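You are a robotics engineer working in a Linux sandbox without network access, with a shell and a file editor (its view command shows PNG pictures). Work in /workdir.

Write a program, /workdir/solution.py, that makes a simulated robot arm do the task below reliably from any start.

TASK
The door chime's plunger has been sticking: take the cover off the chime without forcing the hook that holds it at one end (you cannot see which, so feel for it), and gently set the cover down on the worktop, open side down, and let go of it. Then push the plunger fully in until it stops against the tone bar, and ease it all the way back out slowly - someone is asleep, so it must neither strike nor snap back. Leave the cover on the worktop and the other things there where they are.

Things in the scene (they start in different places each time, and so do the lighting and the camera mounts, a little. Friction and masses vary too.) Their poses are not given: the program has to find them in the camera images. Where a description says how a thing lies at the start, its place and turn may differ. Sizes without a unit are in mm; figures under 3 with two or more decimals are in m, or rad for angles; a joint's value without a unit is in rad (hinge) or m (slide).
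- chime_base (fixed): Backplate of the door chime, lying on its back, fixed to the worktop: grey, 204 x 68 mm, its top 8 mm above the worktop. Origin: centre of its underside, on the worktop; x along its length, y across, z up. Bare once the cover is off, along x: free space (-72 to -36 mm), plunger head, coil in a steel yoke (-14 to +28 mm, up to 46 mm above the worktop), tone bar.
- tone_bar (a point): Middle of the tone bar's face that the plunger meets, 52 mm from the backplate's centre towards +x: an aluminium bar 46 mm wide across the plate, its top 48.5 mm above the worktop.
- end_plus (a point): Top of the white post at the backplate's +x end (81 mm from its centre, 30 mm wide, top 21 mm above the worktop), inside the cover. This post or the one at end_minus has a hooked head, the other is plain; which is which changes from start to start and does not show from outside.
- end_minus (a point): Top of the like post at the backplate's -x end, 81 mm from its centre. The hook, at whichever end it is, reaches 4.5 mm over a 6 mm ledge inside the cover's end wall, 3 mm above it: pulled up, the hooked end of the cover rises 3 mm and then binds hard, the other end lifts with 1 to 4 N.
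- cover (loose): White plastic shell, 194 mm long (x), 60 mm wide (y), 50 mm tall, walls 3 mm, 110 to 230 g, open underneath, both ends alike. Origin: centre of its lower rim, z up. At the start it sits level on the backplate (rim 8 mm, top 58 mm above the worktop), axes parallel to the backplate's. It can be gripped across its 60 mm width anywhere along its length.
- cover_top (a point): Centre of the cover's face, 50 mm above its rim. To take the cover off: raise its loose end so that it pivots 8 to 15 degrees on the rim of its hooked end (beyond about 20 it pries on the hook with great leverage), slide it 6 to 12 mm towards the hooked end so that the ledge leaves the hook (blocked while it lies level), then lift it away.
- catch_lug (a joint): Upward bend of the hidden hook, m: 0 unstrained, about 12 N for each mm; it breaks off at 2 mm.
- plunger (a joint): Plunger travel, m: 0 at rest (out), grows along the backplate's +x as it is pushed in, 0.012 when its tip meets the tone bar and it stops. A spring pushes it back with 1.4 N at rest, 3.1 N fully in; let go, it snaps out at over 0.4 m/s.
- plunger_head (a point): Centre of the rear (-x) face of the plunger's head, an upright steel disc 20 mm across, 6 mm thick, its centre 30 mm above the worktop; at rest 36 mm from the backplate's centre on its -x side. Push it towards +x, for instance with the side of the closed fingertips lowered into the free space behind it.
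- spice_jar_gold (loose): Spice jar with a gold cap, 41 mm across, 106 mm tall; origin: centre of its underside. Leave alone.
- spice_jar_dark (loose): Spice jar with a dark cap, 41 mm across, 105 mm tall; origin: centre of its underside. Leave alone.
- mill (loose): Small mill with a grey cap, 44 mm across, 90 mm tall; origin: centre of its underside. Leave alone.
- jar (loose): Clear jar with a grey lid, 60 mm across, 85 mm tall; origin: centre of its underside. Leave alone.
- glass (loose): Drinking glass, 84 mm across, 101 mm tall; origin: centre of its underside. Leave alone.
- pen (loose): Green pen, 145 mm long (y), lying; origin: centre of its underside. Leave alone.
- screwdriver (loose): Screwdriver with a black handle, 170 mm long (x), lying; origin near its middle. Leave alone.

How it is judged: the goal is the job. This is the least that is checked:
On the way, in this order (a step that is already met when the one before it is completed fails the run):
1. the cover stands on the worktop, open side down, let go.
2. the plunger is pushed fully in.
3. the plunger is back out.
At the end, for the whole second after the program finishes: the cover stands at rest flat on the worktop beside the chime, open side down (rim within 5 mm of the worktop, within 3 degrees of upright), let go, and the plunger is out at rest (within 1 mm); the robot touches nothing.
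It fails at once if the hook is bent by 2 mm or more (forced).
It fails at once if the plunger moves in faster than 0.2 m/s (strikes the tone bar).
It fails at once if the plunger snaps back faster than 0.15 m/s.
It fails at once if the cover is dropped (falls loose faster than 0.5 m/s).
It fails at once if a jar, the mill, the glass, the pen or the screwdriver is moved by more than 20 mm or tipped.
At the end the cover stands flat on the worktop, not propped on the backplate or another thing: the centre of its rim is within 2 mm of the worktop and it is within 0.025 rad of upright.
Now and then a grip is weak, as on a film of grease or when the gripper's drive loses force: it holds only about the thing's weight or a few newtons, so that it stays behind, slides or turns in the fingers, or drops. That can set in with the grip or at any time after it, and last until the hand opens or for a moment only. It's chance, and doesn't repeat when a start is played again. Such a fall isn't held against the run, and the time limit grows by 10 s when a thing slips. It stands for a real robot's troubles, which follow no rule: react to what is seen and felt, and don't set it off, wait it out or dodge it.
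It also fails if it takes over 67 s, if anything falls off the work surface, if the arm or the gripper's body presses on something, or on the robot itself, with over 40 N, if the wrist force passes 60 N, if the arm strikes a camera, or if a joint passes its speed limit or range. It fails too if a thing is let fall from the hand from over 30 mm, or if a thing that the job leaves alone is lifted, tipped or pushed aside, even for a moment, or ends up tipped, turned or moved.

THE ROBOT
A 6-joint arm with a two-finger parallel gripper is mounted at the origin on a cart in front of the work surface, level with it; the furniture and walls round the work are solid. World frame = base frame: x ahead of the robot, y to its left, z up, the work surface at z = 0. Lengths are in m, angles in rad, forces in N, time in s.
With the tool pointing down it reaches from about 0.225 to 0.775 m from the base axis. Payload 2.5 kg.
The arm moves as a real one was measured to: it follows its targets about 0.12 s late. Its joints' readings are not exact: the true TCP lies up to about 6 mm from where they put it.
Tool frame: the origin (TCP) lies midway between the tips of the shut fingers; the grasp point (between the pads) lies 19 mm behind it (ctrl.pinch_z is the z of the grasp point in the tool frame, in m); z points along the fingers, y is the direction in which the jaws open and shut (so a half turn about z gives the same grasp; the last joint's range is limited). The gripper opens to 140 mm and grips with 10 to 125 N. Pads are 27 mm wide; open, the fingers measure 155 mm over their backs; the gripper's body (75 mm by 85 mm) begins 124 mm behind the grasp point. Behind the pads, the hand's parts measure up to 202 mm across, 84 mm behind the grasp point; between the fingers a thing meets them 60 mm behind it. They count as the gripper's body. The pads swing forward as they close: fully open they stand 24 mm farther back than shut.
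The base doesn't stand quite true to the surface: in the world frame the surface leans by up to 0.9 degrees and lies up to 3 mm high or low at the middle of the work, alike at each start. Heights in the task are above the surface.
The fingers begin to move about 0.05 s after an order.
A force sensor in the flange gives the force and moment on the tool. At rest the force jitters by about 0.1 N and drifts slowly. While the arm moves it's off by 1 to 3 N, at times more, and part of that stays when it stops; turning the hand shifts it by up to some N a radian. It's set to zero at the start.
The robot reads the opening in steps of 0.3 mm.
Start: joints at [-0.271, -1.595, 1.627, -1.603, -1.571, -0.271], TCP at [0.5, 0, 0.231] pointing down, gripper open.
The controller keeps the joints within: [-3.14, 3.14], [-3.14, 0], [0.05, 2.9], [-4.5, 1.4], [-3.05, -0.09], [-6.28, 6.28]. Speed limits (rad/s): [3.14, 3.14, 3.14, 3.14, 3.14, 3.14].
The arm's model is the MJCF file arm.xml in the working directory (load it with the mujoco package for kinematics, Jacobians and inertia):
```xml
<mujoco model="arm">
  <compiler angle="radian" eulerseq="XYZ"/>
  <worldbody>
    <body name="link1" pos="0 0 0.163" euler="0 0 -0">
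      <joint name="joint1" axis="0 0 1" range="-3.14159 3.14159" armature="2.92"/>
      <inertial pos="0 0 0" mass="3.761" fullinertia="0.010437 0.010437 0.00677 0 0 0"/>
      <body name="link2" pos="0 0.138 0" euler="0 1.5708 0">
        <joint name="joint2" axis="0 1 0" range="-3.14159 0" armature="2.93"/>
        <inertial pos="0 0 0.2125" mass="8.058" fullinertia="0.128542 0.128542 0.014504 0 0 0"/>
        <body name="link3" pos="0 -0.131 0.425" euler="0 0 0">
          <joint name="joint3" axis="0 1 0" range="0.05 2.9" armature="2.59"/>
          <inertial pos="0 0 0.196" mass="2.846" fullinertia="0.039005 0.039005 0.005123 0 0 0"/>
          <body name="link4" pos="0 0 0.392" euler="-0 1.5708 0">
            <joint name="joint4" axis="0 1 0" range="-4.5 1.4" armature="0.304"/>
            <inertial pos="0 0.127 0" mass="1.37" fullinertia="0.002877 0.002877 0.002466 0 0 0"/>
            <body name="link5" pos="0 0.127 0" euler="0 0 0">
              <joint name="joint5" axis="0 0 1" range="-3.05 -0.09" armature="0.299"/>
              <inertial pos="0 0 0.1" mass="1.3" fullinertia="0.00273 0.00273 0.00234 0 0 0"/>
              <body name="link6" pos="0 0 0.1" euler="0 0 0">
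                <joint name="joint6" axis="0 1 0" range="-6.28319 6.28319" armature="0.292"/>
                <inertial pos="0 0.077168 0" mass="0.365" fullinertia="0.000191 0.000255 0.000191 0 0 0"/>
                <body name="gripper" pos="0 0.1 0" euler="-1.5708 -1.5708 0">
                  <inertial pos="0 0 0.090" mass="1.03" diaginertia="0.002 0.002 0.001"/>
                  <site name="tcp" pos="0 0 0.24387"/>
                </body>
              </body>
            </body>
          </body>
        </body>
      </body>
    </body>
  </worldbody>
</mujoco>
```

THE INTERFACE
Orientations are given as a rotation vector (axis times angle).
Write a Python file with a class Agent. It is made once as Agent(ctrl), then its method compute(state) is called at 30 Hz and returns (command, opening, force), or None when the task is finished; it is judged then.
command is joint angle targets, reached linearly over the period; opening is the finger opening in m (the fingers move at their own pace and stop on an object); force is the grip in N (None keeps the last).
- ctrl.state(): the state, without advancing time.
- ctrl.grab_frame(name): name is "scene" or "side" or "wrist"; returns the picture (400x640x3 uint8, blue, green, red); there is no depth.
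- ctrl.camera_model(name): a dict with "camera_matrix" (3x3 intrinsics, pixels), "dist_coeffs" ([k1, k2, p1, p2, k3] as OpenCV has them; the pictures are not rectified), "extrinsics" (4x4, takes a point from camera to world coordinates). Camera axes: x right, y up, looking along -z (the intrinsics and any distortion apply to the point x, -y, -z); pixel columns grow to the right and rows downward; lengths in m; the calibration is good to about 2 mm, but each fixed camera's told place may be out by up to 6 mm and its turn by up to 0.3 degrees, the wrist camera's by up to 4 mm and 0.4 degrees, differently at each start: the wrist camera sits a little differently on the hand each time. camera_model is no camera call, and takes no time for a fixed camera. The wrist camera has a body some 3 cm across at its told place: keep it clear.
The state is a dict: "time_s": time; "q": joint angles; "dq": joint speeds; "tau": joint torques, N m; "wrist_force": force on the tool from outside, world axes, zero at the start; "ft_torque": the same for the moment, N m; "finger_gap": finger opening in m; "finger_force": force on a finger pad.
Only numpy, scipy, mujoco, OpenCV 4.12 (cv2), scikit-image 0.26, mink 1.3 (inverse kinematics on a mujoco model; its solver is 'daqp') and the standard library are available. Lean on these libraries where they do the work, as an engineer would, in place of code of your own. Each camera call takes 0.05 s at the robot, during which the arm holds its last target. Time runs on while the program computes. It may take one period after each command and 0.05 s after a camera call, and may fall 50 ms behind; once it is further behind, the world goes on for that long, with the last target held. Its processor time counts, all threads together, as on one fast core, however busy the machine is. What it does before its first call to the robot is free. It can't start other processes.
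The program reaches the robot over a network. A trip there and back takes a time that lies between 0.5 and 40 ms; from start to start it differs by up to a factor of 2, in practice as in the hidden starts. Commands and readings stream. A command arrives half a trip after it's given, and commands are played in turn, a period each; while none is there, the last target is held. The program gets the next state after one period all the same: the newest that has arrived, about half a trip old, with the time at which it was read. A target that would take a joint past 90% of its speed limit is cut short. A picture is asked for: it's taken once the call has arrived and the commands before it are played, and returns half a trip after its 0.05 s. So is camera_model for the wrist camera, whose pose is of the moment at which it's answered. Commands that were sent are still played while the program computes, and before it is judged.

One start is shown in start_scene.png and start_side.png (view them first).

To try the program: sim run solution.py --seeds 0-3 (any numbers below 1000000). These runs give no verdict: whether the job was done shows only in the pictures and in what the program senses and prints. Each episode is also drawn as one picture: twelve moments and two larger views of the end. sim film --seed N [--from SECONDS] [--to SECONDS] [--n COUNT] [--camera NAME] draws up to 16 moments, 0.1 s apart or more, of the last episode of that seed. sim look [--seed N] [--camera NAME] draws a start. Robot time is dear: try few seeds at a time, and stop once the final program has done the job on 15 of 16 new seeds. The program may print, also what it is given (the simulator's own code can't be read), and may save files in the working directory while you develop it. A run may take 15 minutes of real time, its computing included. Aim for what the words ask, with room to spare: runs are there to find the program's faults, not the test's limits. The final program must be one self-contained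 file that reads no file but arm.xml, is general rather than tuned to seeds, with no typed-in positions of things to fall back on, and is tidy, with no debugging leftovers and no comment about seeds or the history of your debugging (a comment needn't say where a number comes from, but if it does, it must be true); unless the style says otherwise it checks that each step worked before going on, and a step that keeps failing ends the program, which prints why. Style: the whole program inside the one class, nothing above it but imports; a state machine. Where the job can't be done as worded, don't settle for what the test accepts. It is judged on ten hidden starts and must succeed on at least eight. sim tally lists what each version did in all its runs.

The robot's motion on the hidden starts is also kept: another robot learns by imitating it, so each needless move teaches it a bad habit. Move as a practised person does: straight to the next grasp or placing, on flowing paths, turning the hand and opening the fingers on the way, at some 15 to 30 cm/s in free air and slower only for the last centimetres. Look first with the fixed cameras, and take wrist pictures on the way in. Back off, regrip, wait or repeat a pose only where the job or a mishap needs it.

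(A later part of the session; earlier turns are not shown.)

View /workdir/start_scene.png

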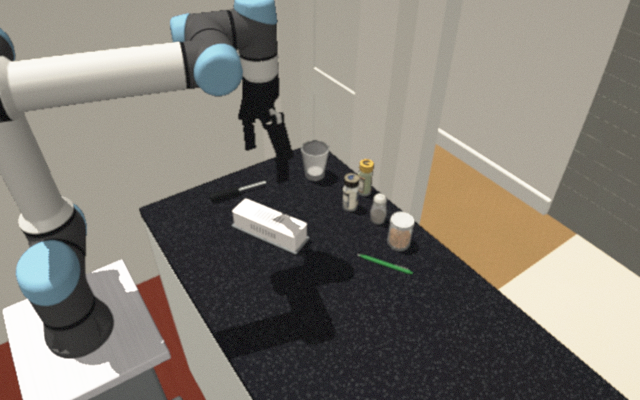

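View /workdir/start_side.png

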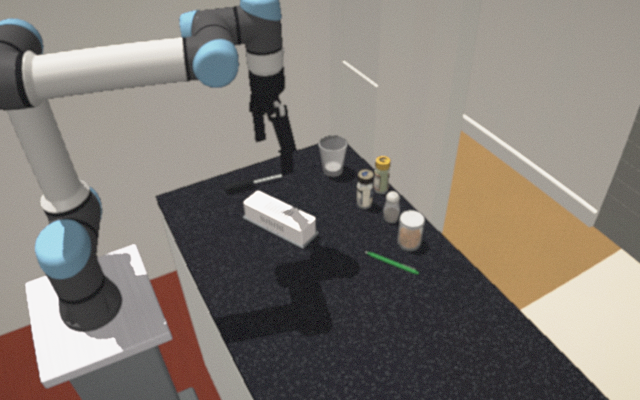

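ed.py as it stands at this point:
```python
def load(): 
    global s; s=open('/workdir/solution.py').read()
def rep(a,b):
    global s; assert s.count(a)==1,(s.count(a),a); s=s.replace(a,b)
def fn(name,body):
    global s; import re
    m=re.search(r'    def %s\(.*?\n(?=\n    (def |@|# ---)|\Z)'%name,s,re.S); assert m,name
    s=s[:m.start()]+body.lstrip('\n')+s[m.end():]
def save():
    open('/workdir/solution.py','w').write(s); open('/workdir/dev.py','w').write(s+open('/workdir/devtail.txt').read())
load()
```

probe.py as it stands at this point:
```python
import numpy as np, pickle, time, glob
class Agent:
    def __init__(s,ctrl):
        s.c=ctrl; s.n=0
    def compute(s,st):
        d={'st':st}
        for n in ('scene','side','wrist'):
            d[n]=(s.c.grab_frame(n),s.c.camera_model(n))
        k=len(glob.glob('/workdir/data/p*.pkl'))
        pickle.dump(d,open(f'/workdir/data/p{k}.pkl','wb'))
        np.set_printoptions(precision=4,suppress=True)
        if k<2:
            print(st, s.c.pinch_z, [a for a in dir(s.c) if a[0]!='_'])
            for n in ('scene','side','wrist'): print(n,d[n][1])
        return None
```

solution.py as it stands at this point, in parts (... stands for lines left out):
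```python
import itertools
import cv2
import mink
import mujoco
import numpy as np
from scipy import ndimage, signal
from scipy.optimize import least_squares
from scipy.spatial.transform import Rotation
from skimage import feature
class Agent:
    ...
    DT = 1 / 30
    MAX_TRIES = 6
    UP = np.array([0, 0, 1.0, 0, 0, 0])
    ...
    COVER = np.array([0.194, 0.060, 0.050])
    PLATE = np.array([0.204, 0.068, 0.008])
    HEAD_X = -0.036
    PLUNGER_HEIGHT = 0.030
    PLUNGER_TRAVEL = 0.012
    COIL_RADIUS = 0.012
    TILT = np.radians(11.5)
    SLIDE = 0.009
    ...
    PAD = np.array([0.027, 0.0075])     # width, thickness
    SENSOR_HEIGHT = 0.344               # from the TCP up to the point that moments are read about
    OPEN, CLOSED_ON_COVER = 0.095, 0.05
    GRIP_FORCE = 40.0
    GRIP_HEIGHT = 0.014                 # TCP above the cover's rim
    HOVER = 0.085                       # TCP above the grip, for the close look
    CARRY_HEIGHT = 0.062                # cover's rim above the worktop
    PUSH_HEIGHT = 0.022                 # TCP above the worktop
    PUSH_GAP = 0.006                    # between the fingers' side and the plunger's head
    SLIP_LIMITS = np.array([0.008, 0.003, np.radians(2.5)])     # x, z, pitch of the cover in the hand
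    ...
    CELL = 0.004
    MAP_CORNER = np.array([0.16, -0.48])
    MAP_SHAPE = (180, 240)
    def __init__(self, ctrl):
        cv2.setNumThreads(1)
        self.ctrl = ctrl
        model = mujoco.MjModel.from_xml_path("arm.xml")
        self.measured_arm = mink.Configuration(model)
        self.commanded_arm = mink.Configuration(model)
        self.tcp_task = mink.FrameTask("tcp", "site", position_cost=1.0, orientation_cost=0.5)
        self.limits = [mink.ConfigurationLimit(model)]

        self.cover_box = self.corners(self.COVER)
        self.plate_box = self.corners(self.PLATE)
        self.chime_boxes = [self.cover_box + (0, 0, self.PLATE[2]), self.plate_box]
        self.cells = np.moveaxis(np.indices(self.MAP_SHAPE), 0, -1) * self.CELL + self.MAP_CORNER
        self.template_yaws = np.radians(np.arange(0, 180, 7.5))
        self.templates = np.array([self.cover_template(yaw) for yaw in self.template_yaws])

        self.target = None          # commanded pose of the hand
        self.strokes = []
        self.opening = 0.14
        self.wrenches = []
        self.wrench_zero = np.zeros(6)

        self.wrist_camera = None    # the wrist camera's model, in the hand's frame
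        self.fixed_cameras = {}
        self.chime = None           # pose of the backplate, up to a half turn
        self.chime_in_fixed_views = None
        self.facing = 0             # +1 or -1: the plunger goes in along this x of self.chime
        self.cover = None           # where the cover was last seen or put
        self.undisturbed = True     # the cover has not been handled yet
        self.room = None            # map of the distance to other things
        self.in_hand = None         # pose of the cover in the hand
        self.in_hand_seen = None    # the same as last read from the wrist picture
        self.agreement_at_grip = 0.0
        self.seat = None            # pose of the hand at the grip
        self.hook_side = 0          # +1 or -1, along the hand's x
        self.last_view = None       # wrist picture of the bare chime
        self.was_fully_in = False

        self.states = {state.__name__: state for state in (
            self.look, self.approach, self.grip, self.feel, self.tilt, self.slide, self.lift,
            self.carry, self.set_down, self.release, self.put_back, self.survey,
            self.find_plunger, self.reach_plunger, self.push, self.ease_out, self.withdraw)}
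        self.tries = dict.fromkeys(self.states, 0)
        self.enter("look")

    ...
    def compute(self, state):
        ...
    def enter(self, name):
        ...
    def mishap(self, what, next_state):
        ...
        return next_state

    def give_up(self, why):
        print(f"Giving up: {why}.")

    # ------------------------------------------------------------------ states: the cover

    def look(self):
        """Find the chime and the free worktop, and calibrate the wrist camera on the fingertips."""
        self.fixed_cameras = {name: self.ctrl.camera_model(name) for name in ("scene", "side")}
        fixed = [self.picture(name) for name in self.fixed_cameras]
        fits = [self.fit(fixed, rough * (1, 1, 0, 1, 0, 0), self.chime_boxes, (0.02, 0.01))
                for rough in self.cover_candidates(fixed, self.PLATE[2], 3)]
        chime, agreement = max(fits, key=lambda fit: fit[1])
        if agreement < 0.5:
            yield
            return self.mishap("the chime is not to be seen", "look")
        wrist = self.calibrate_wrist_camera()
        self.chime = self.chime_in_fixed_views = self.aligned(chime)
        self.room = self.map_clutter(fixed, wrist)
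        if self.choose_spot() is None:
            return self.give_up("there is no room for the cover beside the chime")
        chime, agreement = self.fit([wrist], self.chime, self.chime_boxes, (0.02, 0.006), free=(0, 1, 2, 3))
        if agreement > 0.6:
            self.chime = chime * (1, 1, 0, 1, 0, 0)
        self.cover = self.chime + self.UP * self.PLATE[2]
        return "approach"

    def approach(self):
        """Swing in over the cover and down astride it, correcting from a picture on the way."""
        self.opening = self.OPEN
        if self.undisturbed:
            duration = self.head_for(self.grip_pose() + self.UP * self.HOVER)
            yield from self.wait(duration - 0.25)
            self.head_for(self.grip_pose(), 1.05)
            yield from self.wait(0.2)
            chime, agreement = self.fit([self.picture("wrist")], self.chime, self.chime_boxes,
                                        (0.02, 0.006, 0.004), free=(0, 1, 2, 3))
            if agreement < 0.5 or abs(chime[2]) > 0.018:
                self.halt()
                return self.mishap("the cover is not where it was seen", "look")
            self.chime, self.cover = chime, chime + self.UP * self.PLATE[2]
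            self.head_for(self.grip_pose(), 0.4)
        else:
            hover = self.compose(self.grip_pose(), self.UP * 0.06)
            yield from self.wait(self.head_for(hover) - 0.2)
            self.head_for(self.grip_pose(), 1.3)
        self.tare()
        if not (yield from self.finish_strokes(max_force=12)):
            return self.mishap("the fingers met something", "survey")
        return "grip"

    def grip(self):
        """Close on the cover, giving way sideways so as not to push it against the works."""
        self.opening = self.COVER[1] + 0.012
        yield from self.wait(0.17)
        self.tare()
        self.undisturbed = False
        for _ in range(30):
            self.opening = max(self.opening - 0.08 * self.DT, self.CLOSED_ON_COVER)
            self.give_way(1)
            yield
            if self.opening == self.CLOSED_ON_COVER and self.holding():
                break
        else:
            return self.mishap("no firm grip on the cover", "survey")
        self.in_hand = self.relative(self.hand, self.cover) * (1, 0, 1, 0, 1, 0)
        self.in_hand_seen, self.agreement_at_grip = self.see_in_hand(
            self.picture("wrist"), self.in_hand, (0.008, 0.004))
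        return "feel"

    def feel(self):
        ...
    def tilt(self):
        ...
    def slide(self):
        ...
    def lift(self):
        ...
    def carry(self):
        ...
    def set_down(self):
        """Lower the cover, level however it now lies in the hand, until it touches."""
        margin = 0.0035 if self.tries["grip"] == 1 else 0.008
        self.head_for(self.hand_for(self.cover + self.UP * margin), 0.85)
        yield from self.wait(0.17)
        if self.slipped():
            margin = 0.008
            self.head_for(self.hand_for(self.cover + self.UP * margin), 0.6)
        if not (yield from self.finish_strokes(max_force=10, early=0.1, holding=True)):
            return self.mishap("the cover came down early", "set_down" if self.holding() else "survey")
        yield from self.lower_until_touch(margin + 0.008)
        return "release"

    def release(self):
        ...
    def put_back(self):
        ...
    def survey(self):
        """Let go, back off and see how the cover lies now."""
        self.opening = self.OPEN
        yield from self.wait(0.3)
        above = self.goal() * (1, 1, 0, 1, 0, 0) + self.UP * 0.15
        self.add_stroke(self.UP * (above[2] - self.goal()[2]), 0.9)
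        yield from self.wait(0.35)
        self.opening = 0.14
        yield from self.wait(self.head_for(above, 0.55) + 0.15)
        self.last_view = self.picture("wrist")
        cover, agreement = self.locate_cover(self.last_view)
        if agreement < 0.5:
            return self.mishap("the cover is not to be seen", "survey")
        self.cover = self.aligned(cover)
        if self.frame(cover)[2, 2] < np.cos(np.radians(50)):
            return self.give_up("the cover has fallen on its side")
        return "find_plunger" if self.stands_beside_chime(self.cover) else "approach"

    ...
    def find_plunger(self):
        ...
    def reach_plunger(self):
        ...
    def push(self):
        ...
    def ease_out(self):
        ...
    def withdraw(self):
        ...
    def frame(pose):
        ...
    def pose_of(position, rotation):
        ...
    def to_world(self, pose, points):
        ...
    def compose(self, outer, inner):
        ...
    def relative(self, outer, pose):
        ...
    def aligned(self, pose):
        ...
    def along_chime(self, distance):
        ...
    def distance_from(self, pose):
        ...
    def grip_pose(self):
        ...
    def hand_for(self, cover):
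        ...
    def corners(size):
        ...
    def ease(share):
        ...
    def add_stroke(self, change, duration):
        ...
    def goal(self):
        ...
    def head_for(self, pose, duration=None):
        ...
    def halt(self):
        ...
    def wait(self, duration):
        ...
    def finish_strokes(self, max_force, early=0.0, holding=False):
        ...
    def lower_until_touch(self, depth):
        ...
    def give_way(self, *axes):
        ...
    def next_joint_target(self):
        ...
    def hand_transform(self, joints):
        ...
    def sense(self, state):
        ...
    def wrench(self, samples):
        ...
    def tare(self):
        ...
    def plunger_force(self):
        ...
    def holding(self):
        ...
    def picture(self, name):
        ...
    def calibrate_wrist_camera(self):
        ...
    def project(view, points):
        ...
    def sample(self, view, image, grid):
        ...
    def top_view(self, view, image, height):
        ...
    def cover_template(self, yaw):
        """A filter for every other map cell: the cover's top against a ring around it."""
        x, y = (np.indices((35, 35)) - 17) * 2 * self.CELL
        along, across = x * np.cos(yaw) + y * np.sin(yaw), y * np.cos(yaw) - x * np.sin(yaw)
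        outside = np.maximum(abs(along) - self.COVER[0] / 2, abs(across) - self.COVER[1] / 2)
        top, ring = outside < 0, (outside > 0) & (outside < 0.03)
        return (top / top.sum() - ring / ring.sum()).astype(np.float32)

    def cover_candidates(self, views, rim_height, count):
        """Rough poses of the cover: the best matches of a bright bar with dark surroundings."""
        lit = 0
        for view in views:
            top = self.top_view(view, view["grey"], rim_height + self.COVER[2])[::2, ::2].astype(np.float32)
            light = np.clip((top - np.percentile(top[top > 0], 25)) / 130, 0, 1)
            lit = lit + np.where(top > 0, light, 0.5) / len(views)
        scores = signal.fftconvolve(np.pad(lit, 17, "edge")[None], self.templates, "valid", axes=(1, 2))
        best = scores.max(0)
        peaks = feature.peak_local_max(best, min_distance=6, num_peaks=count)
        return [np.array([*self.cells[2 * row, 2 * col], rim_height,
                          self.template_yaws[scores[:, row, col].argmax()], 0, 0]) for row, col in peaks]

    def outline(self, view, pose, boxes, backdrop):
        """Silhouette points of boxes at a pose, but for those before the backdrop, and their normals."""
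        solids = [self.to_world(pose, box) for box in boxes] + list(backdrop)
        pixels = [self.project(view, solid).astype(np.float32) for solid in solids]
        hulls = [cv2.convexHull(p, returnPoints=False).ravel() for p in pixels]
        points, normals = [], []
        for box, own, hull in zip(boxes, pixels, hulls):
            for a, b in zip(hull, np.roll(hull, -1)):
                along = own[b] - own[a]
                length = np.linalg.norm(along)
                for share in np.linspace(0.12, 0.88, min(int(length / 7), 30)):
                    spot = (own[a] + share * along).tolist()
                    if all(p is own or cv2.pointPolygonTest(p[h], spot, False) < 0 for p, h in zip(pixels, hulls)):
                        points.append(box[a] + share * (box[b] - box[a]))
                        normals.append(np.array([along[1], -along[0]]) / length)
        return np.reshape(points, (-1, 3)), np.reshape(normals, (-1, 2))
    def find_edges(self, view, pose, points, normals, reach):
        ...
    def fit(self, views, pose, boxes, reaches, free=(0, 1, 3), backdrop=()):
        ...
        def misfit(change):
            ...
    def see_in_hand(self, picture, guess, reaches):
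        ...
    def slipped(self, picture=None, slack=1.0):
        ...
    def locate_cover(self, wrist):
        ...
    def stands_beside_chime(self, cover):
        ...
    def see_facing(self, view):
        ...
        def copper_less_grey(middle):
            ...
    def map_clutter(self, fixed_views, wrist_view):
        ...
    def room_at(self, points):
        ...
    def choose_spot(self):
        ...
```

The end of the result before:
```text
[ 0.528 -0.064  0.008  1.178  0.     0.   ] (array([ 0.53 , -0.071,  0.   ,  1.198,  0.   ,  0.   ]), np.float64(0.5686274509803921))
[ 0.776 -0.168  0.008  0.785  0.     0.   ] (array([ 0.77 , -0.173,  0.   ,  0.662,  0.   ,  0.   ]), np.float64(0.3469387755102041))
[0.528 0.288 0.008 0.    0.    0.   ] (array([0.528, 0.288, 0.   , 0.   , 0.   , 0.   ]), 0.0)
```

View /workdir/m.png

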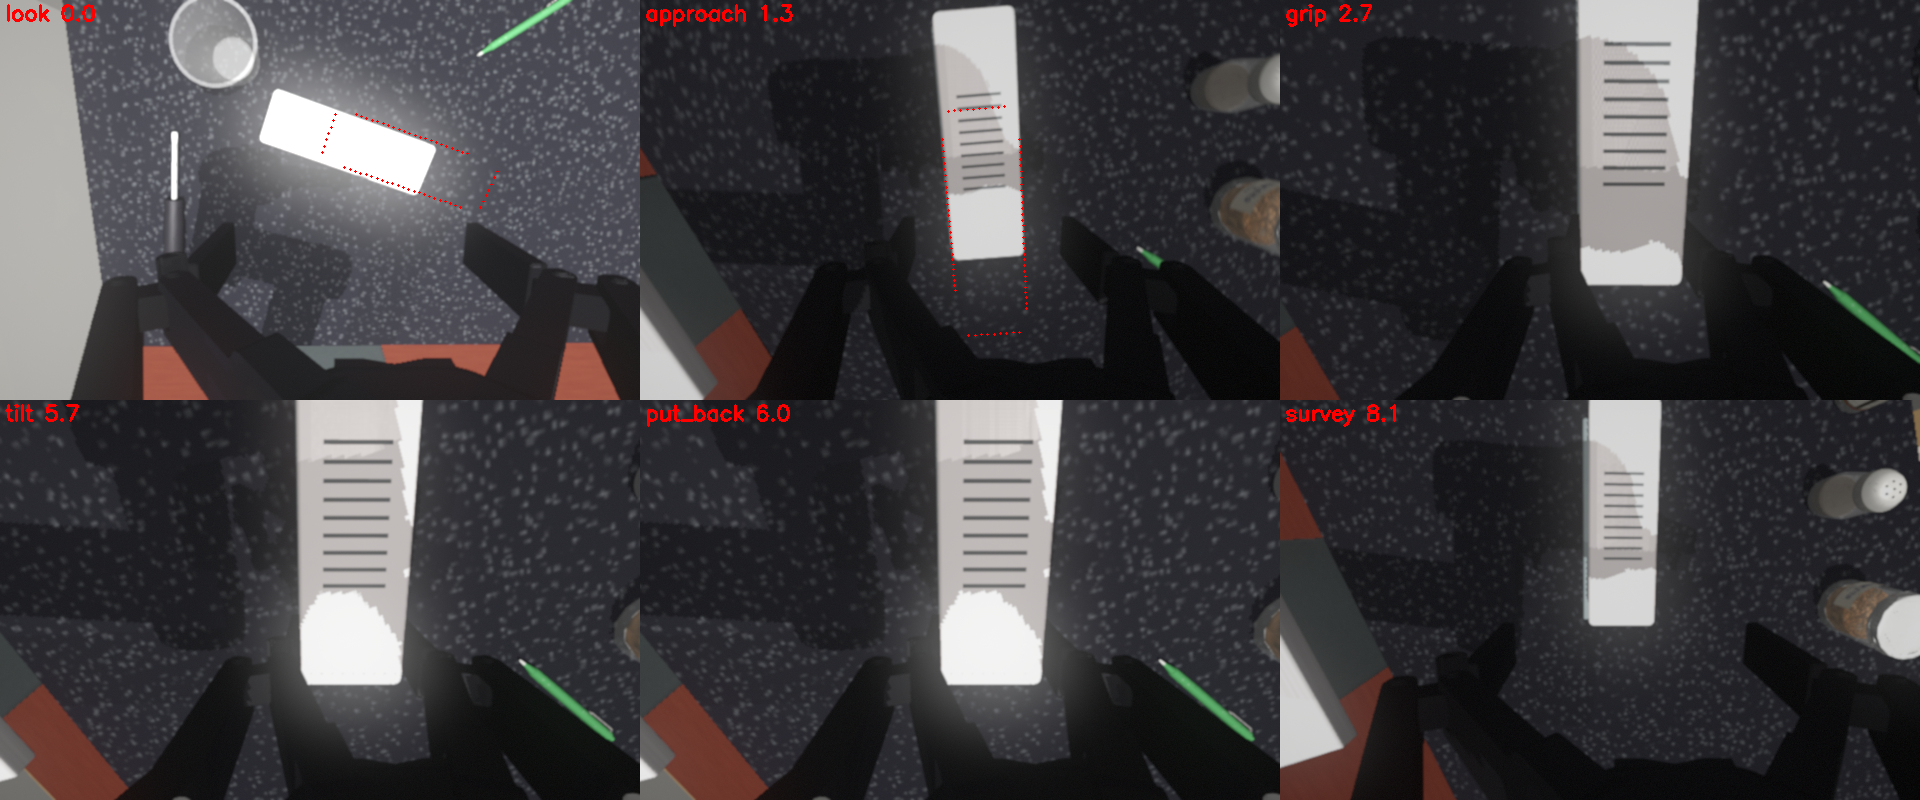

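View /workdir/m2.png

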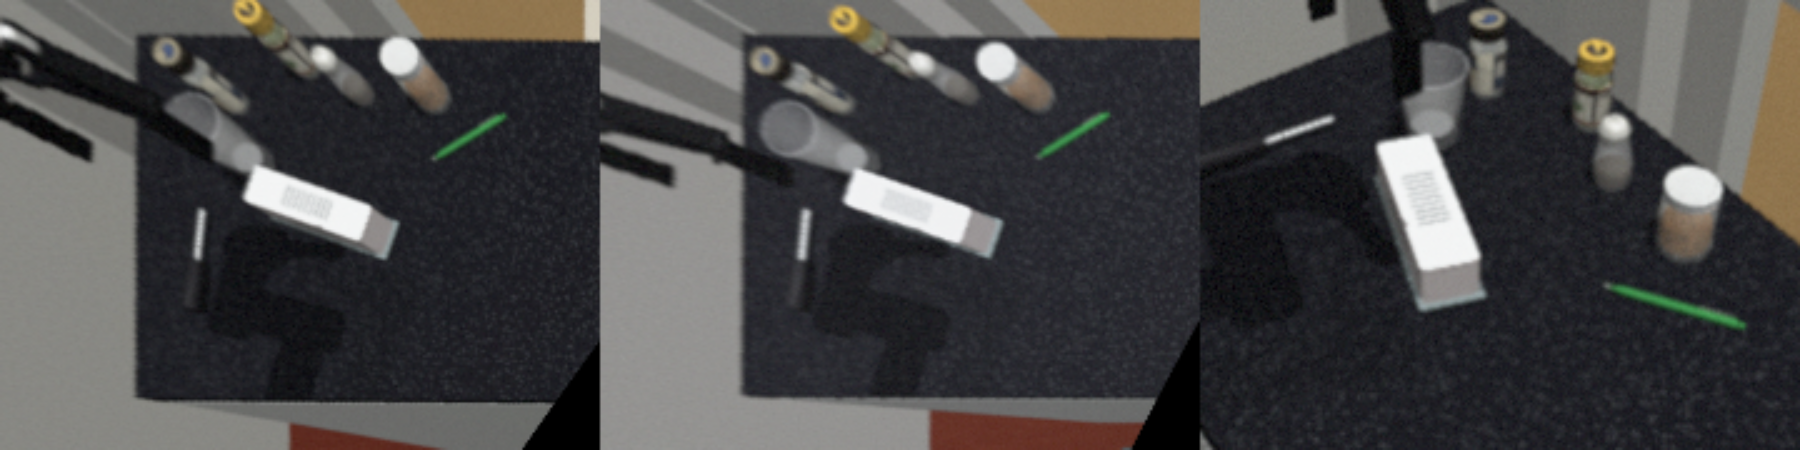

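```bash
cd /workdir; python3 - <<'E'
from ed import *
fn('cover_candidates','''
    def cover_candidates(self, views, rim_height, count):
        """Rough poses of the cover: bars that are bright from rim to top, in dark surroundings."""
        lit = 0
        for view in views:
            column = np.minimum(*(self.top_view(view, view["grey"], rim_height + z, step=2)
                                  for z in (0.005, self.COVER[2]))).astype(np.float32)
            light = np.clip((column - np.percentile(column[column > 0], 25)) / 110, 0, 1)
            lit = lit + np.where(column > 0, light, 0.3) / len(views)
        scores = signal.fftconvolve(np.pad(lit, 17, "edge")[None], self.templates, "valid", axes=(1, 2))
        peaks = feature.peak_local_max(scores.max(0), min_distance=6, num_peaks=count)
        return [np.array([*self.cells[2 * row, 2 * col], rim_height,
                          self.template_yaws[scores[:, row, col].argmax()], 0, 0]) for row, col in peaks]

    def locate_chime(self, views, free=(0, 1, 3)):
        """The pose of the closed chime, or None if no candidate's outline agrees with the pictures."""
        for rough in self.cover_candidates(views, self.PLATE[2], 3):
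            for shift in (0, 0.03, -0.03):
                guess = self.compose(rough, np.array([shift, 0, -self.PLATE[2], 0, 0, 0]))
                chime, agreement = self.fit(views, guess, self.chime_boxes, (0.02, 0.01, 0.006), free)
                if agreement > 0.75:
                    return self.aligned(chime)
        return None
''')
fn('top_view','''
    def top_view(self, view, image, height, step=1):
        """The image's values at the map's cells, taken at the given height."""
        cells = self.cells[::step, ::step]
        return self.sample(view, image, np.dstack([cells, np.full(cells.shape[:2], height)]))
''')
fn('look','''
    def look(self):
        """Find the chime and the free worktop, and calibrate the wrist camera on the fingertips."""
        self.fixed_cameras = {name: self.ctrl.camera_model(name) for name in ("scene", "side")}
        fixed = [self.picture(name) for name in self.fixed_cameras]
        wrist = self.calibrate_wrist_camera()
        for views in (fixed, fixed[:1], fixed[1:], [wrist]):
            self.chime = self.chime_in_fixed_views = self.locate_chime(views)
            if self.chime is not None:
                break
        else:
            yield
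            return self.mishap("the chime is not to be seen", "look")
        self.room = self.map_clutter(fixed, wrist)
        if self.choose_spot() is None:
            return self.give_up("there is no room for the cover beside the chime")
        chime, agreement = self.fit([wrist], self.chime, self.chime_boxes, (0.02, 0.006), free=(0, 1, 2, 3))
        if agreement > 0.75:
            self.chime = chime * (1, 1, 0, 1, 0, 0)
        self.cover = self.chime + self.UP * self.PLATE[2]
        return "approach"

    def look_closer(self):
        """Stop, and search the whole wrist picture for the chime."""
        self.halt()
        yield from self.wait(0.3)
        chime = self.locate_chime([self.picture("wrist")], free=(0, 1, 2, 3))
        if chime is None:
            yield from self.wait(self.add_stroke(self.UP * 0.03, 0.5))
            return self.mishap("the chime is not to be seen", "look_closer")
        self.chime, self.cover = chime, chime + self.UP * self.PLATE[2]
        return "approach"
''')
rep('''            if agreement < 0.5 or abs(chime[2]) > 0.018:
                self.halt()
                return self.mishap("the cover is not where it was seen", "look")''','''            if agreement < 0.75 or abs(chime[2]) > 0.018:
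                return self.mishap("the cover is not where it was seen", "look_closer")''')
rep("self.look, self.approach, self.grip, self.feel, self.tilt, self.slide, self.lift,\n            self.carry,","self.look, self.look_closer, self.approach, self.grip, self.feel, self.tilt, self.slide,\n            self.lift, self.carry,")
rep('''        margin = 0.0035 if self.tries["grip"] == 1 else 0.008
        self.head_for(self.hand_for(self.cover + self.UP * margin), 0.85)
''','''        margin, duration = (0.0035, 0.85) if self.undisturbed else (0.009, 1.2)
        self.head_for(self.hand_for(self.cover + self.UP * margin), duration)
''')
rep("            margin = 0.008\n","            margin = 0.009\n")
rep("        self.undisturbed = False\n        for _","        for _")
rep('''        self.opening = self.OPEN
        yield from self.wait(0.3)
''','''        self.opening, self.undisturbed = self.OPEN, False
        yield from self.wait(0.3)
''')
rep("# the cover has not been handled yet","# nothing has slipped so far")
save()
E
sim run probe.py --seeds 11-14,16,17,19,20,23,24,27-31,33 | grep -c ran
cat > t7.py <<'E'
import time,pickle,sys,glob
exec(open('solution.py').read())
np.set_printoptions(precision=3,suppress=True,linewidth=200)
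a=Agent(None);a.target=np.zeros(6);S=[]
for f in sorted(glob.glob('data/r_*')): S.append([p[2] for p in pickle.load(open(f,'rb'))[1][:3]])
for f in sorted(glob.glob('data/p*')):
    d=pickle.load(open(f,'rb'));S.append([dict(d[n][1],image=d[n][0],grey=cv2.medianBlur(cv2.cvtColor(d[n][0],cv2.COLOR_BGR2GRAY),3)) for n in('scene','side','wrist')])
seen=set();I=[]
for V in S:
    t=time.time();c=a.locate_chime(V[:2]);t=time.time()-t
    key=(round(c[0]*200),round(c[1]*200))
    if key in seen: continue
    seen.add(key)
    C=a.cover_candidates(V[:2],.008,3)
    w=a.locate_chime(V[2:],(0,1,2,3))
    a.chime=c;a.room=a.map_clutter(V[:2],V[2]);sp=a.choose_spot()
    print(c[[0,1,3]],'rough err',(C[0]-c)[:2]*1e3,[round(float(a.fit(V[:2],p*(1,1,0,1,1,1),a.chime_boxes,(.02,.01,.006))[1]),2) for p in C],'%.2f'%t,None if w is None else (w-c)[:3]*1e3,a.relative(c,sp)[:2])
    m=(255*(a.top_view(V[0],V[0]['image'],0)/255)**.6).astype('u1');m[(a.room>0)&(a.room<.005)]=(255,100,0)
    for pp in(c,sp): cv2.polylines(m,[cv2.convexHull(((a.to_world(pp,a.cover_box)[:,:2]-a.MAP_CORNER)/a.CELL)[:,::-1].astype('i4'))],True,(0,0,255))
    I.append(cv2.resize(m[::-1,::-1],None,fx=1.3,fy=1.3))
I+=[I[0]*0]*(-len(I)%6)
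cv2.imwrite('m.png',np.vstack([np.hstack(I[i:i+6]) for i in range(0,len(I),6)]))
E
python3 t7.py
```

View /workdir/m.png

```text
16
[ 0.477 -0.018  0.773] rough err [-4.737 -5.876] [0.81, 0.49, 0.4] 0.09 [-2.701 -7.205 10.575] [-0.    0.11]
[ 0.484 -0.135 -1.49 ] rough err [-3.533 -1.026] [1.0, 0.39, 0.46] 0.09 [-1.765  0.821  6.741] [-0.   -0.11]
[ 0.496  0.023 -1.499] rough err [ 0.05  -6.758] [0.98, 0.4, 0.39] 0.08 [ -4.981 -10.237   7.146] [-0.   -0.11]
[ 0.513 -0.031 -0.957] rough err [-0.959 -9.075] [1.0, 0.23, 0.33] 0.09 [-0.884 -3.667 10.147] [ 0.   -0.11]
[ 0.553 -0.011  1.22 ] rough err [-1.027 -5.077] [1.0, 0.5, 0.4] 0.08 None [0.   0.11]
[ 0.57   0.115 -1.175] rough err [-1.725 -2.795] [1.0, 0.49, 0.64] 0.07 None [ 0.   -0.11]
[ 0.577  0.046 -1.217] rough err [-0.632 -5.67 ] [1.0, 0.41, 0.43] 0.05 [ -7.938 -11.449  15.486] [-0.   -0.11]
[ 0.599 -0.084  1.204] rough err [ 1.211 -4.052] [0.88, 0.36, 0.34] 0.05 [-1.155  1.518  9.112] [-0.    0.11]
[0.6   0.051 1.129] rough err [-0.021 -2.918] [1.0, 0.43, 0.24] 0.05 [ -6.351 -15.555   9.65 ] [-0.    0.11]
[ 0.61  -0.001 -1.447] rough err [-2.231 -6.817] [1.0, 0.32, 0.35] 0.05 [ 0.493 -5.726 10.25 ] [-0.   -0.11]
[ 0.61  -0.123  1.218] rough err [-1.764 -4.905] [0.96, 0.51, 0.47] 0.05 [ 4.613 -0.908  2.002] [-0.    0.11]
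[ 0.616  0.055 -1.213] rough err [-8.245 -6.736] [1.0, 0.21, 0.43] 0.05 [ 1.076 -7.215  8.146] [-0.   -0.11]
[ 0.62  -0.147  0.714] rough err [-3.573 -5.065] [1.0, 0.48, 0.41] 0.05 [ 0.072 -4.804  4.427] [0.   0.11]
[ 0.628 -0.001 -1.525] rough err [ 3.575 -6.855] [1.0, 0.33, 0.45] 0.04 [ 1.539 -8.542  6.996] [ 0.   -0.11]
[0.649 0.045 0.811] rough err [6.961 2.852] [0.88, 0.4, 0.51] 0.05 None [0.   0.11]
[0.545 0.027 1.438] rough err [ -0.863 -10.516] [0.93, 0.52, 0.41] 0.05 [ 2.971 -5.646 14.614] [0.   0.11]
[ 0.536  0.044 -1.391] rough err [  0.271 -12.097] [1.0, 0.65, 0.39] 0.06 [-6.937 -6.668 12.557] [-0.   -0.11]
[ 0.457 -0.133  1.152] rough err [-1.244 -3.366] [1.0, 0.22, 0.55] 0.08 [-2.525  0.521  6.041] [-0.04 -0.11]
[0.563 0.031 1.036] rough err [ -3.143 -14.823] [0.85, 0.32, 0.43] 0.08 [ 4.437 -4.965 10.208] [-0.02  0.11]
[ 0.494 -0.016  1.456] rough err [1.747 0.278] [1.0, 0.53, 0.41] 0.08 [-0.519 -6.359 13.934] [0.   0.11]
[0.574 0.066 1.153] rough err [-6.183 -9.871] [0.98, 0.64, 0.41] 0.09 [ -2.597 -10.417   9.935] [-0.04  0.11]
[0.582 0.016 1.456] rough err [ 1.66  -7.663] [1.0, 0.41, 0.41] 0.08 [7.087 4.048 8.386] [0.   0.11]
[0.572 0.047 1.416] rough err [-4.368 -7.074] [1.0, 0.31, 0.41] 0.07 [ 4.992 -5.477 10.841] [-0.02  0.11]
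[ 0.479 -0.085  1.463] rough err [ 0.511 -3.097] [0.73, 0.49, 0.41] 0.15 [-5.458 -1.815  8.917] [-0.   -0.11]
[ 0.477 -0.042 -1.555] rough err [ 2.609 -6.237] [1.0, 0.43, 0.46] 0.04 [-4.776 -2.979  5.473] [0.   0.11]
[ 0.435 -0.089 -1.47 ] rough err [ 4.675 -7.404] [1.0, 0.48, 0.38] 0.05 [ 6.387 -5.575  8.28 ] [-0.    0.11]
[ 0.575 -0.014  1.003] rough err [ 0.758 -2.333] [1.0, 0.5, 0.42] 0.04 [ 4.169 -0.356  9.653] [-0.02  0.11]
[ 0.449 -0.023  1.384] rough err [-0.686 -1.243] [0.9, 0.44, 0.41] 0.08 [ 1.105 -0.51  11.447] [-0.   -0.11]
[ 0.529 -0.139 -1.563] rough err [-1.496 -5.458] [0.93, 0.37, 0.47] 0.09 None [ 0.   -0.11]
[0.658 0.127 1.305] rough err [ -1.761 -15.207] [0.93, 0.51, 0.43] 0.08 [ -0.313 -11.071   8.783] [-0.08  0.11]
[ 0.538 -0.117  0.45 ] rough err [-2.282 -3.146] [0.94, 0.52, 0.19] 0.08 [-4.497 -8.641  6.241] [-0.    0.11]
```

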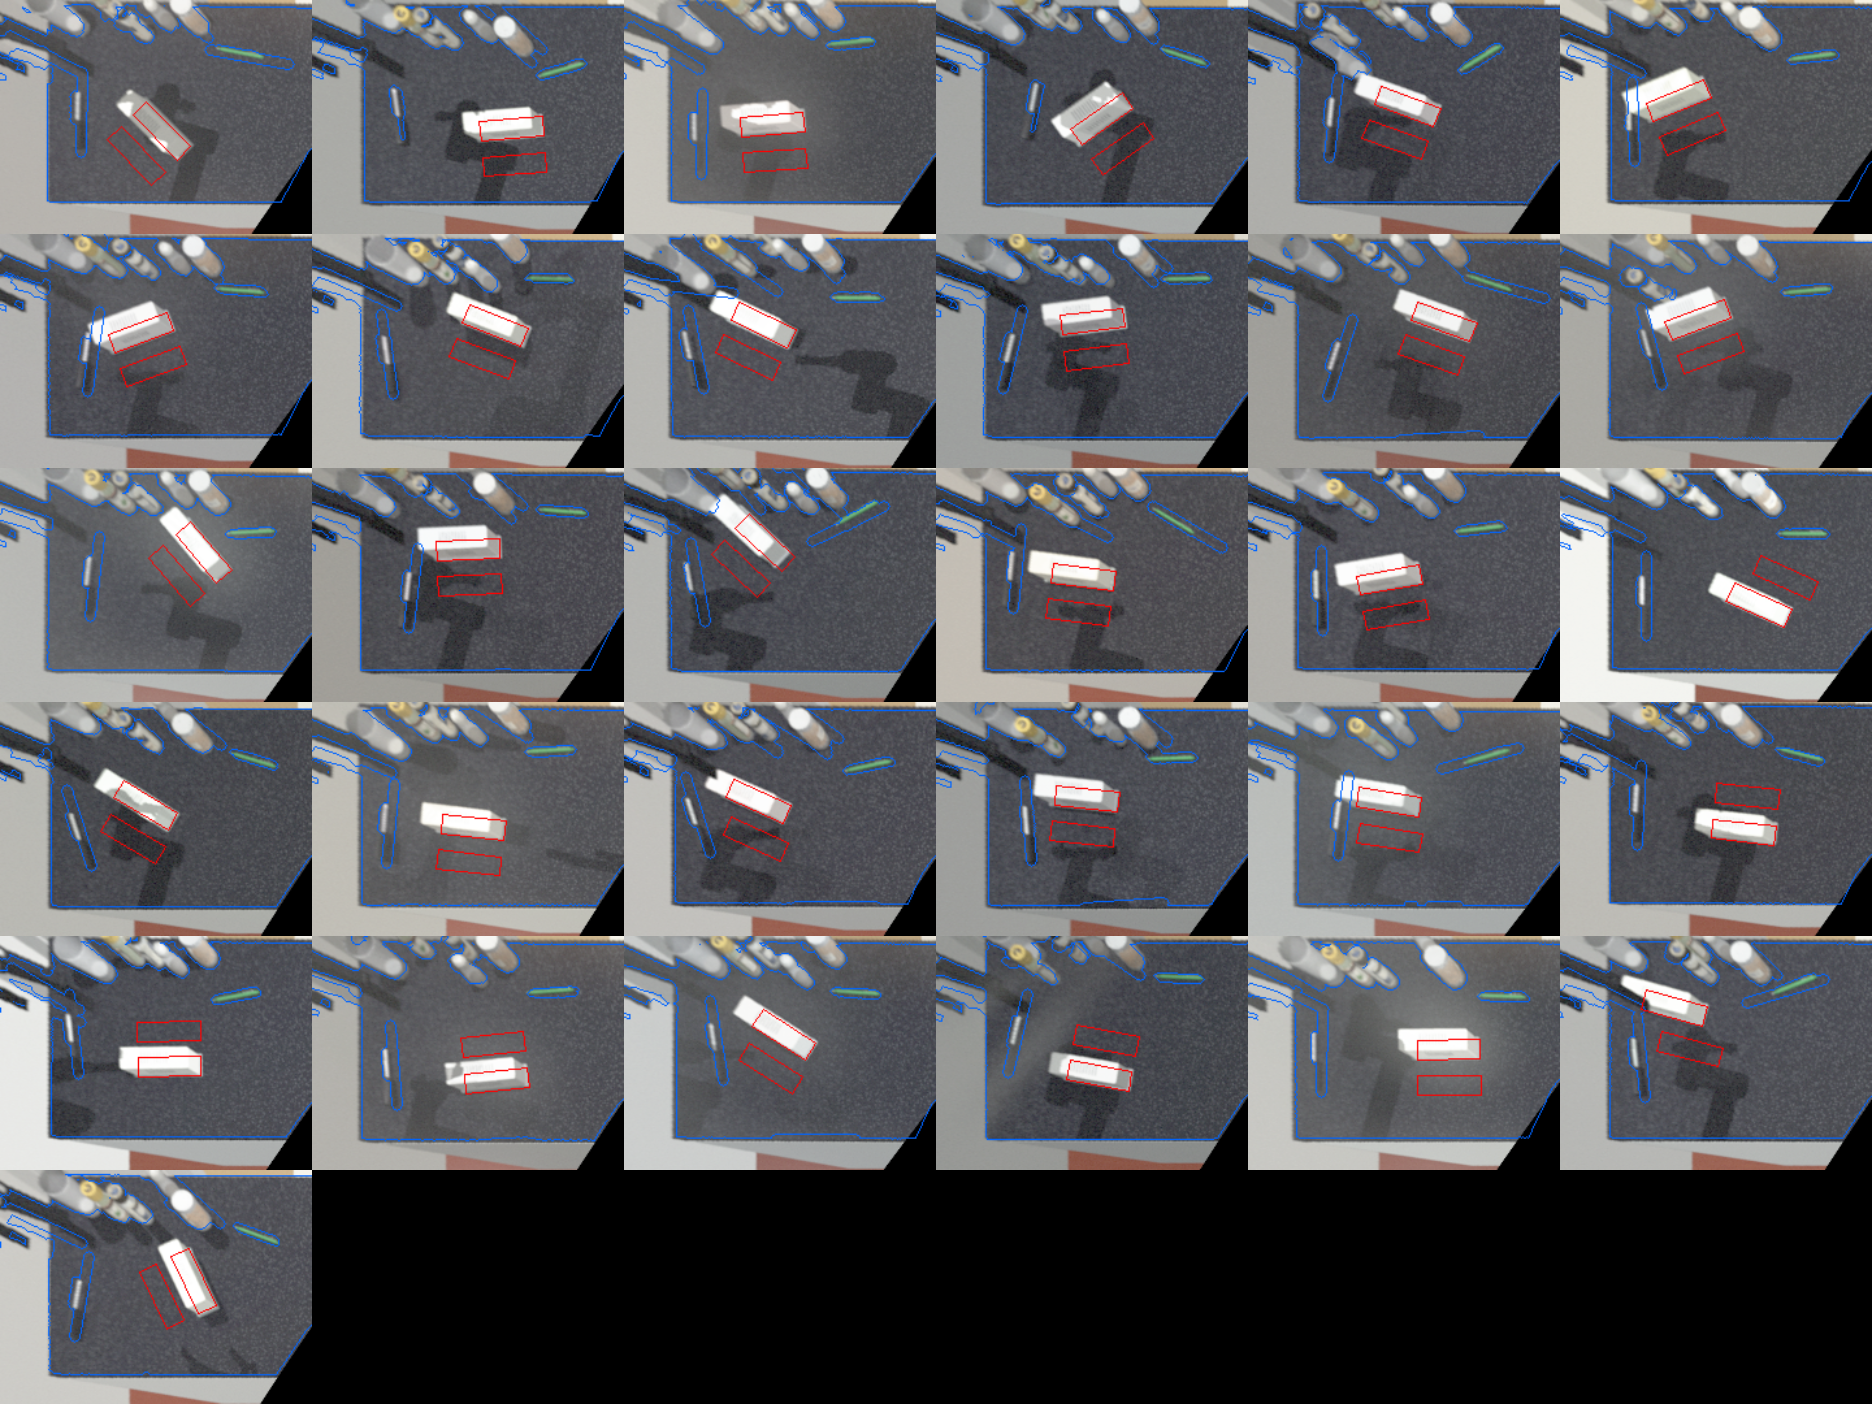

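```bash
cd /workdir; python3 - <<'E'
from ed import *
fn('locate_chime','''
    def locate_chime(self, views, free=(0, 1, 3)):
        """The pose of the closed chime, or None if its outline does not agree with the pictures."""
        for rough in self.cover_candidates(views, self.PLATE[2], 1):
            for shift in (0, 0.03, -0.03):
                guess = self.compose(rough, np.array([shift, 0, -self.PLATE[2], 0, 0, 0]))
                chime, agreement = self.fit(views, guess, self.chime_boxes, (0.02, 0.01, 0.006), free)
                if agreement > 0.75:
                    return self.aligned(chime)
        return None
''')
save()
E
echo '{"570":["carry",0.2,0.4,0.068],"600":["carry",0.33,0.4,0.068],"484":["slide",0.3,30,0.05995],"483":["slide",0.3,30,0.05995],"629":["carry",0.1,30,0.05995],"628":["carry",0.1,30,0.05995]}' > inj.json;  sim run dev.py --seeds 1,2,3,5,15
```

```text
seed 1: ran (26.91 s, 0.17 s of it while the program computed)
  peaks (forces smoothed over 0.04 s; joint_speed as a share of its limit): {'wrist_N': 8.4, 'joint_speed': 0.72}
  printed:
    8.2 s, set_down: the cover came down early
    Done: the cover stands on the worktop and the plunger went fully in and out.
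    570_115 facing -1 look@0.0 approach@0.0 {567.0 110.7 4.9 -67.2 1.00} grip@2.3 {0.4 -14.5 1.8 0.72} feel@2.7 [F [-0.2 -0.2  2.3]] tilt@4.0 [pull 7.1 lever 0.42 My 0.20 rise 5.8] {0.4 -14.7 1.7 0.72} slide@5.4 lift@6.7 {0.2 -14.6 2.1 0.72} carry@7.3 set_down@8.0 {0.4 -14.5 1.8 0.00} {0.4 -14.5 1.8 0.00} survey@8.2 <[  7.3  -7.7  14.3 177.3  -5.2   0.5] 0.91> approach@9.6 grip@11.8 {1.6 -15.6 -0.6 0.72} feel@12.2 [F [0.2 0.1 3.2]] {1.7 -15.5 -0.8 0.72} lift@14.6 {1.7 -15.6 -0.7 0.72} carry@15.3 set_down@15.9 {1.9 -15.3 -1.0 0.72} release@18.4 [dz 1.9] {2.0 -12.1 -1.6 0.63} find_plunger@18.6 reach_plunger@19.0 push@20.8 ease_out@22.8 [F 6.1] withdraw@24.8 None@25.6
seed 2: stopped at 11.70 s: the force at the wrist passed 60 N (11.7 s, 0.33 s of it while the program computed)
  peaks (forces smoothed over 0.04 s; joint_speed as a share of its limit): {'wrist_N': 69.73, 'joint_speed': 0.55}
  printed:
    8.2 s, set_down: the cover came down early
    11.7 s, approach: the fingers met something
seed 3: ran (18.46 s)
  peaks (forces smoothed over 0.04 s; joint_speed as a share of its limit): {'wrist_N': 9.73, 'joint_speed': 0.5}
  printed:
    Done: the cover stands on the worktop and the plunger went fully in and out.
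    484_-135 facing -1 look@0.0 approach@0.0 {483.0 -137.7 5.7 -85.4 0.95} grip@2.5 {-0.9 -17.1 1.3 0.62} feel@3.0 [F [-0.2  0.1  4. ]] tilt@4.2 [pull 7.9 lever 0.45 My -0.03 rise 6.0] {-1.1 -16.6 1.9 0.59} slide@5.6 lift@6.9 {-0.8 -16.9 1.2 0.72} carry@7.5 set_down@8.2 {-1.0 -16.6 1.6 0.72} release@9.9 [dz -0.9] {-1.0 -16.3 1.6 0.77} find_plunger@10.1 reach_plunger@10.5 push@12.3 ease_out@14.4 [F 5.6] withdraw@16.4 None@17.1
seed 5: ran (18.58 s, 0.13 s of it while the program computed)
  peaks (forces smoothed over 0.04 s; joint_speed as a share of its limit): {'wrist_N': 8.01, 'joint_speed': 0.63}
  printed:
    Done: the cover stands on the worktop and the plunger went fully in and out.
    628_-1 facing -1 look@0.0 approach@0.0 {627.6 -10.2 2.7 -88.1 0.99} grip@2.6 {-1.0 -13.5 1.5 0.69} feel@3.1 [F [-0.2 -0.2  3.1]] tilt@4.3 [pull 6.3 lever -0.42 My -0.19 rise 5.7] {-1.1 -13.4 1.6 0.69} slide@5.7 lift@7.0 {-0.9 -13.4 1.4 0.69} carry@7.6 set_down@8.3 {-1.2 -12.9 1.8 0.69} release@10.0 [dz -0.9] {-1.2 -12.7 2.0 0.73} find_plunger@10.2 reach_plunger@10.6 push@12.4 ease_out@14.4 [F 5.7] withdraw@16.5 None@17.3
seed 15: ran (18.15 s, 0.05 s of it while the program computed)
  peaks (forces smoothed over 0.04 s; joint_speed as a share of its limit): {'wrist_N': 9.99, 'joint_speed': 0.61}
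  printed:
    Done: the cover stands on the worktop and the plunger went fully in and out.
    553_-11 facing 1 look@0.0 approach@0.0 {552.0 -16.2 5.4 71.3 1.00} grip@2.3 {2.0 -14.1 -2.0 0.72} feel@2.8 [F [0.2 0.3 4.3]] tilt@4.0 [pull 6.1 lever 0.43 My 0.06 rise 5.7] {1.9 -14.2 -1.7 0.72} slide@5.4 lift@6.7 {1.7 -14.3 -1.4 0.72} carry@7.3 set_down@8.0 {1.7 -14.2 -1.4 0.72} release@9.5 [dz -0.2] {2.1 -13.1 -2.1 0.79} find_plunger@9.7 reach_plunger@10.2 push@12.0 ease_out@14.0 [F 5.9] withdraw@16.0 None@16.8
seed 1 drawn, picture: /workdir/pics/film_56_1.png
seed 2 drawn, picture: /workdir/pics/film_56_2.png
seed 3 drawn, picture: /workdir/pics/film_56_3.png
seed 5 drawn, picture: /workdir/pics/film_56_5.png
seed 15 drawn, picture: /workdir/pics/film_56_15.png
5 run
```

```bash
cd /workdir; sim film --seed 2 --from 7.5 --to 11.7 --n 8 --camera side
```

View /workdir/pics/film_56_2.png

```text
picture: /workdir/pics/part_0_2.png
```

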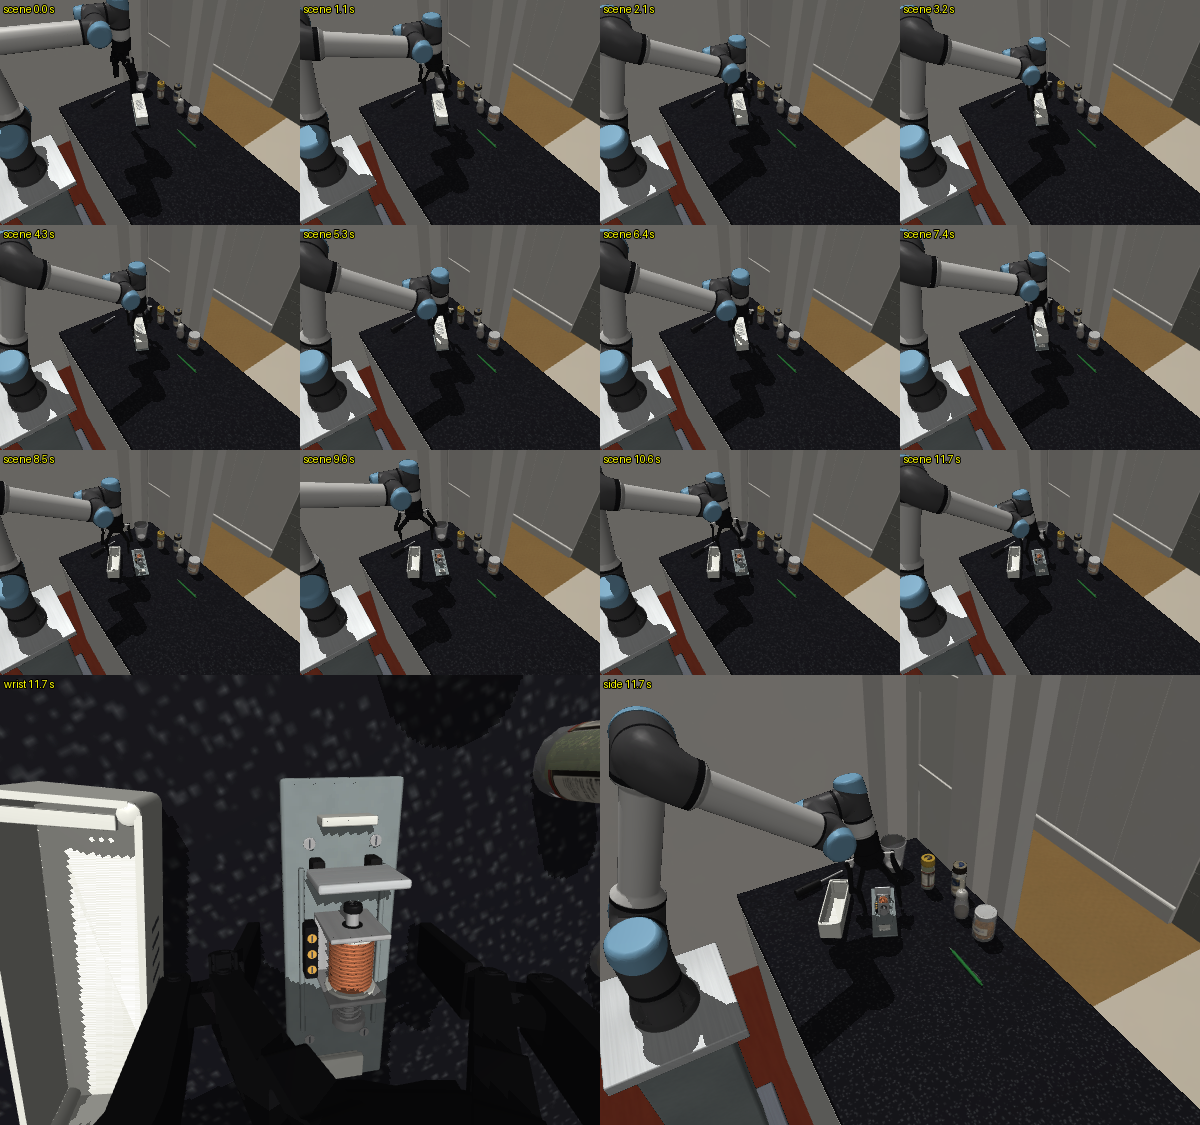

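```bash
cd /workdir; cat > t8.py <<'E'
import time,pickle,sys,glob
exec(open('solution.py').read())
np.set_printoptions(precision=2,suppress=True,linewidth=200)
a=Agent(None)
def g(v,c):
    x,y=np.meshgrid(np.linspace(-.04,.04,161),(-.011,0,.011))
    I=a.sample(v,v['image'][...,1],a.to_world(c,np.dstack([x,y,x*0+.05]))).astype(float)
    ps=np.arange(.007,.011,.0001);d=I/ndimage.uniform_filter1d(I,18)-1
    A=np.array([np.abs((d*np.exp(2j*np.pi*x/p)).mean(1)) for p in ps]);b=A.mean(1).argmax();return round(ps[b]*1e3,1),A[b]
for f in sorted(glob.glob('data/r_*')):
    L,P=pickle.load(open(f,'rb'));a.__dict__.update(pickle.load(open(f.replace('r_','s_'),'rb')))
    out=[g(P[3][2],a.chime+a.UP*.008)]
    for i,p in enumerate(P):
        if p[0]=='survey' and p[1]=='wrist':
            it=iter(P[i+1:i+3]);a.picture=lambda n:dict(next(it)[2]);c,ag=a.locate_cover(p[2]);out.append(('S',round(float(ag),2),g(p[2],c)))
        if p[0]=='find_plunger': out.append(('bare',g(p[2],a.chime)))
    print(f,out[:4])
E
python3 t8.py
```

```text
data/r_477_-18.pkl [(np.float64(8.9), array([0.08, 0.07, 0.07]))]
data/r_483_-135.pkl [(np.float64(8.9), array([0.09, 0.1 , 0.1 ])), ('S', 1.0, (np.float64(8.9), array([0.09, 0.1 , 0.09]))), ('S', 1.0, (np.float64(8.9), array([0.09, 0.09, 0.1 ])))]
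data/r_484_-135.pkl [(np.float64(8.9), array([0.09, 0.1 , 0.1 ]))]
data/r_496_23.pkl [(np.float64(9.0), array([0.04, 0.04, 0.04]))]
data/r_513_-31.pkl [(np.float64(8.9), array([0.08, 0.08, 0.07]))]
data/r_530_-71.pkl [(np.float64(9.1), array([0.02, 0.03, 0.03])), ('S', 0.69, (np.float64(8.4), array([0.03, 0.03, 0.03]))), ('S', 0.82, (np.float64(8.8), array([0.07, 0.07, 0.08]))), ('S', 0.93, (np.float64(8.9), array([0.06, 0.06, 0.06])))]
data/r_553_-11.pkl [(np.float64(9.0), array([0.07, 0.07, 0.07]))]
data/r_570_115.pkl [(np.float64(9.0), array([0.06, 0.07, 0.06])), ('S', 0.91, (np.float64(9.2), array([0.07, 0.06, 0.06])))]
data/r_577_46.pkl [(np.float64(8.9), array([0.09, 0.09, 0.09]))]
data/r_600_-84.pkl [(np.float64(8.9), array([0.09, 0.09, 0.09]))]
data/r_600_51.pkl [(np.float64(8.9), array([0.09, 0.09, 0.09])), ('S', 0.96, (np.float64(9.5), array([0.07, 0.07, 0.07])))]
data/r_610_-1.pkl [(np.float64(8.9), array([0.08, 0.08, 0.08]))]
data/r_610_-123.pkl [(np.float64(8.9), array([0.09, 0.09, 0.09])), ('S', 0.84, (np.float64(9.1), array([0.08, 0.08, 0.08])))]
data/r_616_55.pkl [(np.float64(8.9), array([0.08, 0.08, 0.08]))]
data/r_619_-147.pkl [(np.float64(9.0), array([0.08, 0.08, 0.08]))]
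data/r_628_-1.pkl [(np.float64(9.0), array([0.09, 0.09, 0.09]))]
data/r_629_-2.pkl [(np.float64(9.0), array([0.09, 0.09, 0.09])), ('S', 0.92, (np.float64(9.0), array([0.07, 0.08, 0.07])))]
data/r_649_45.pkl [(np.float64(9.0), array([0.1 , 0.09, 0.09]))]
```

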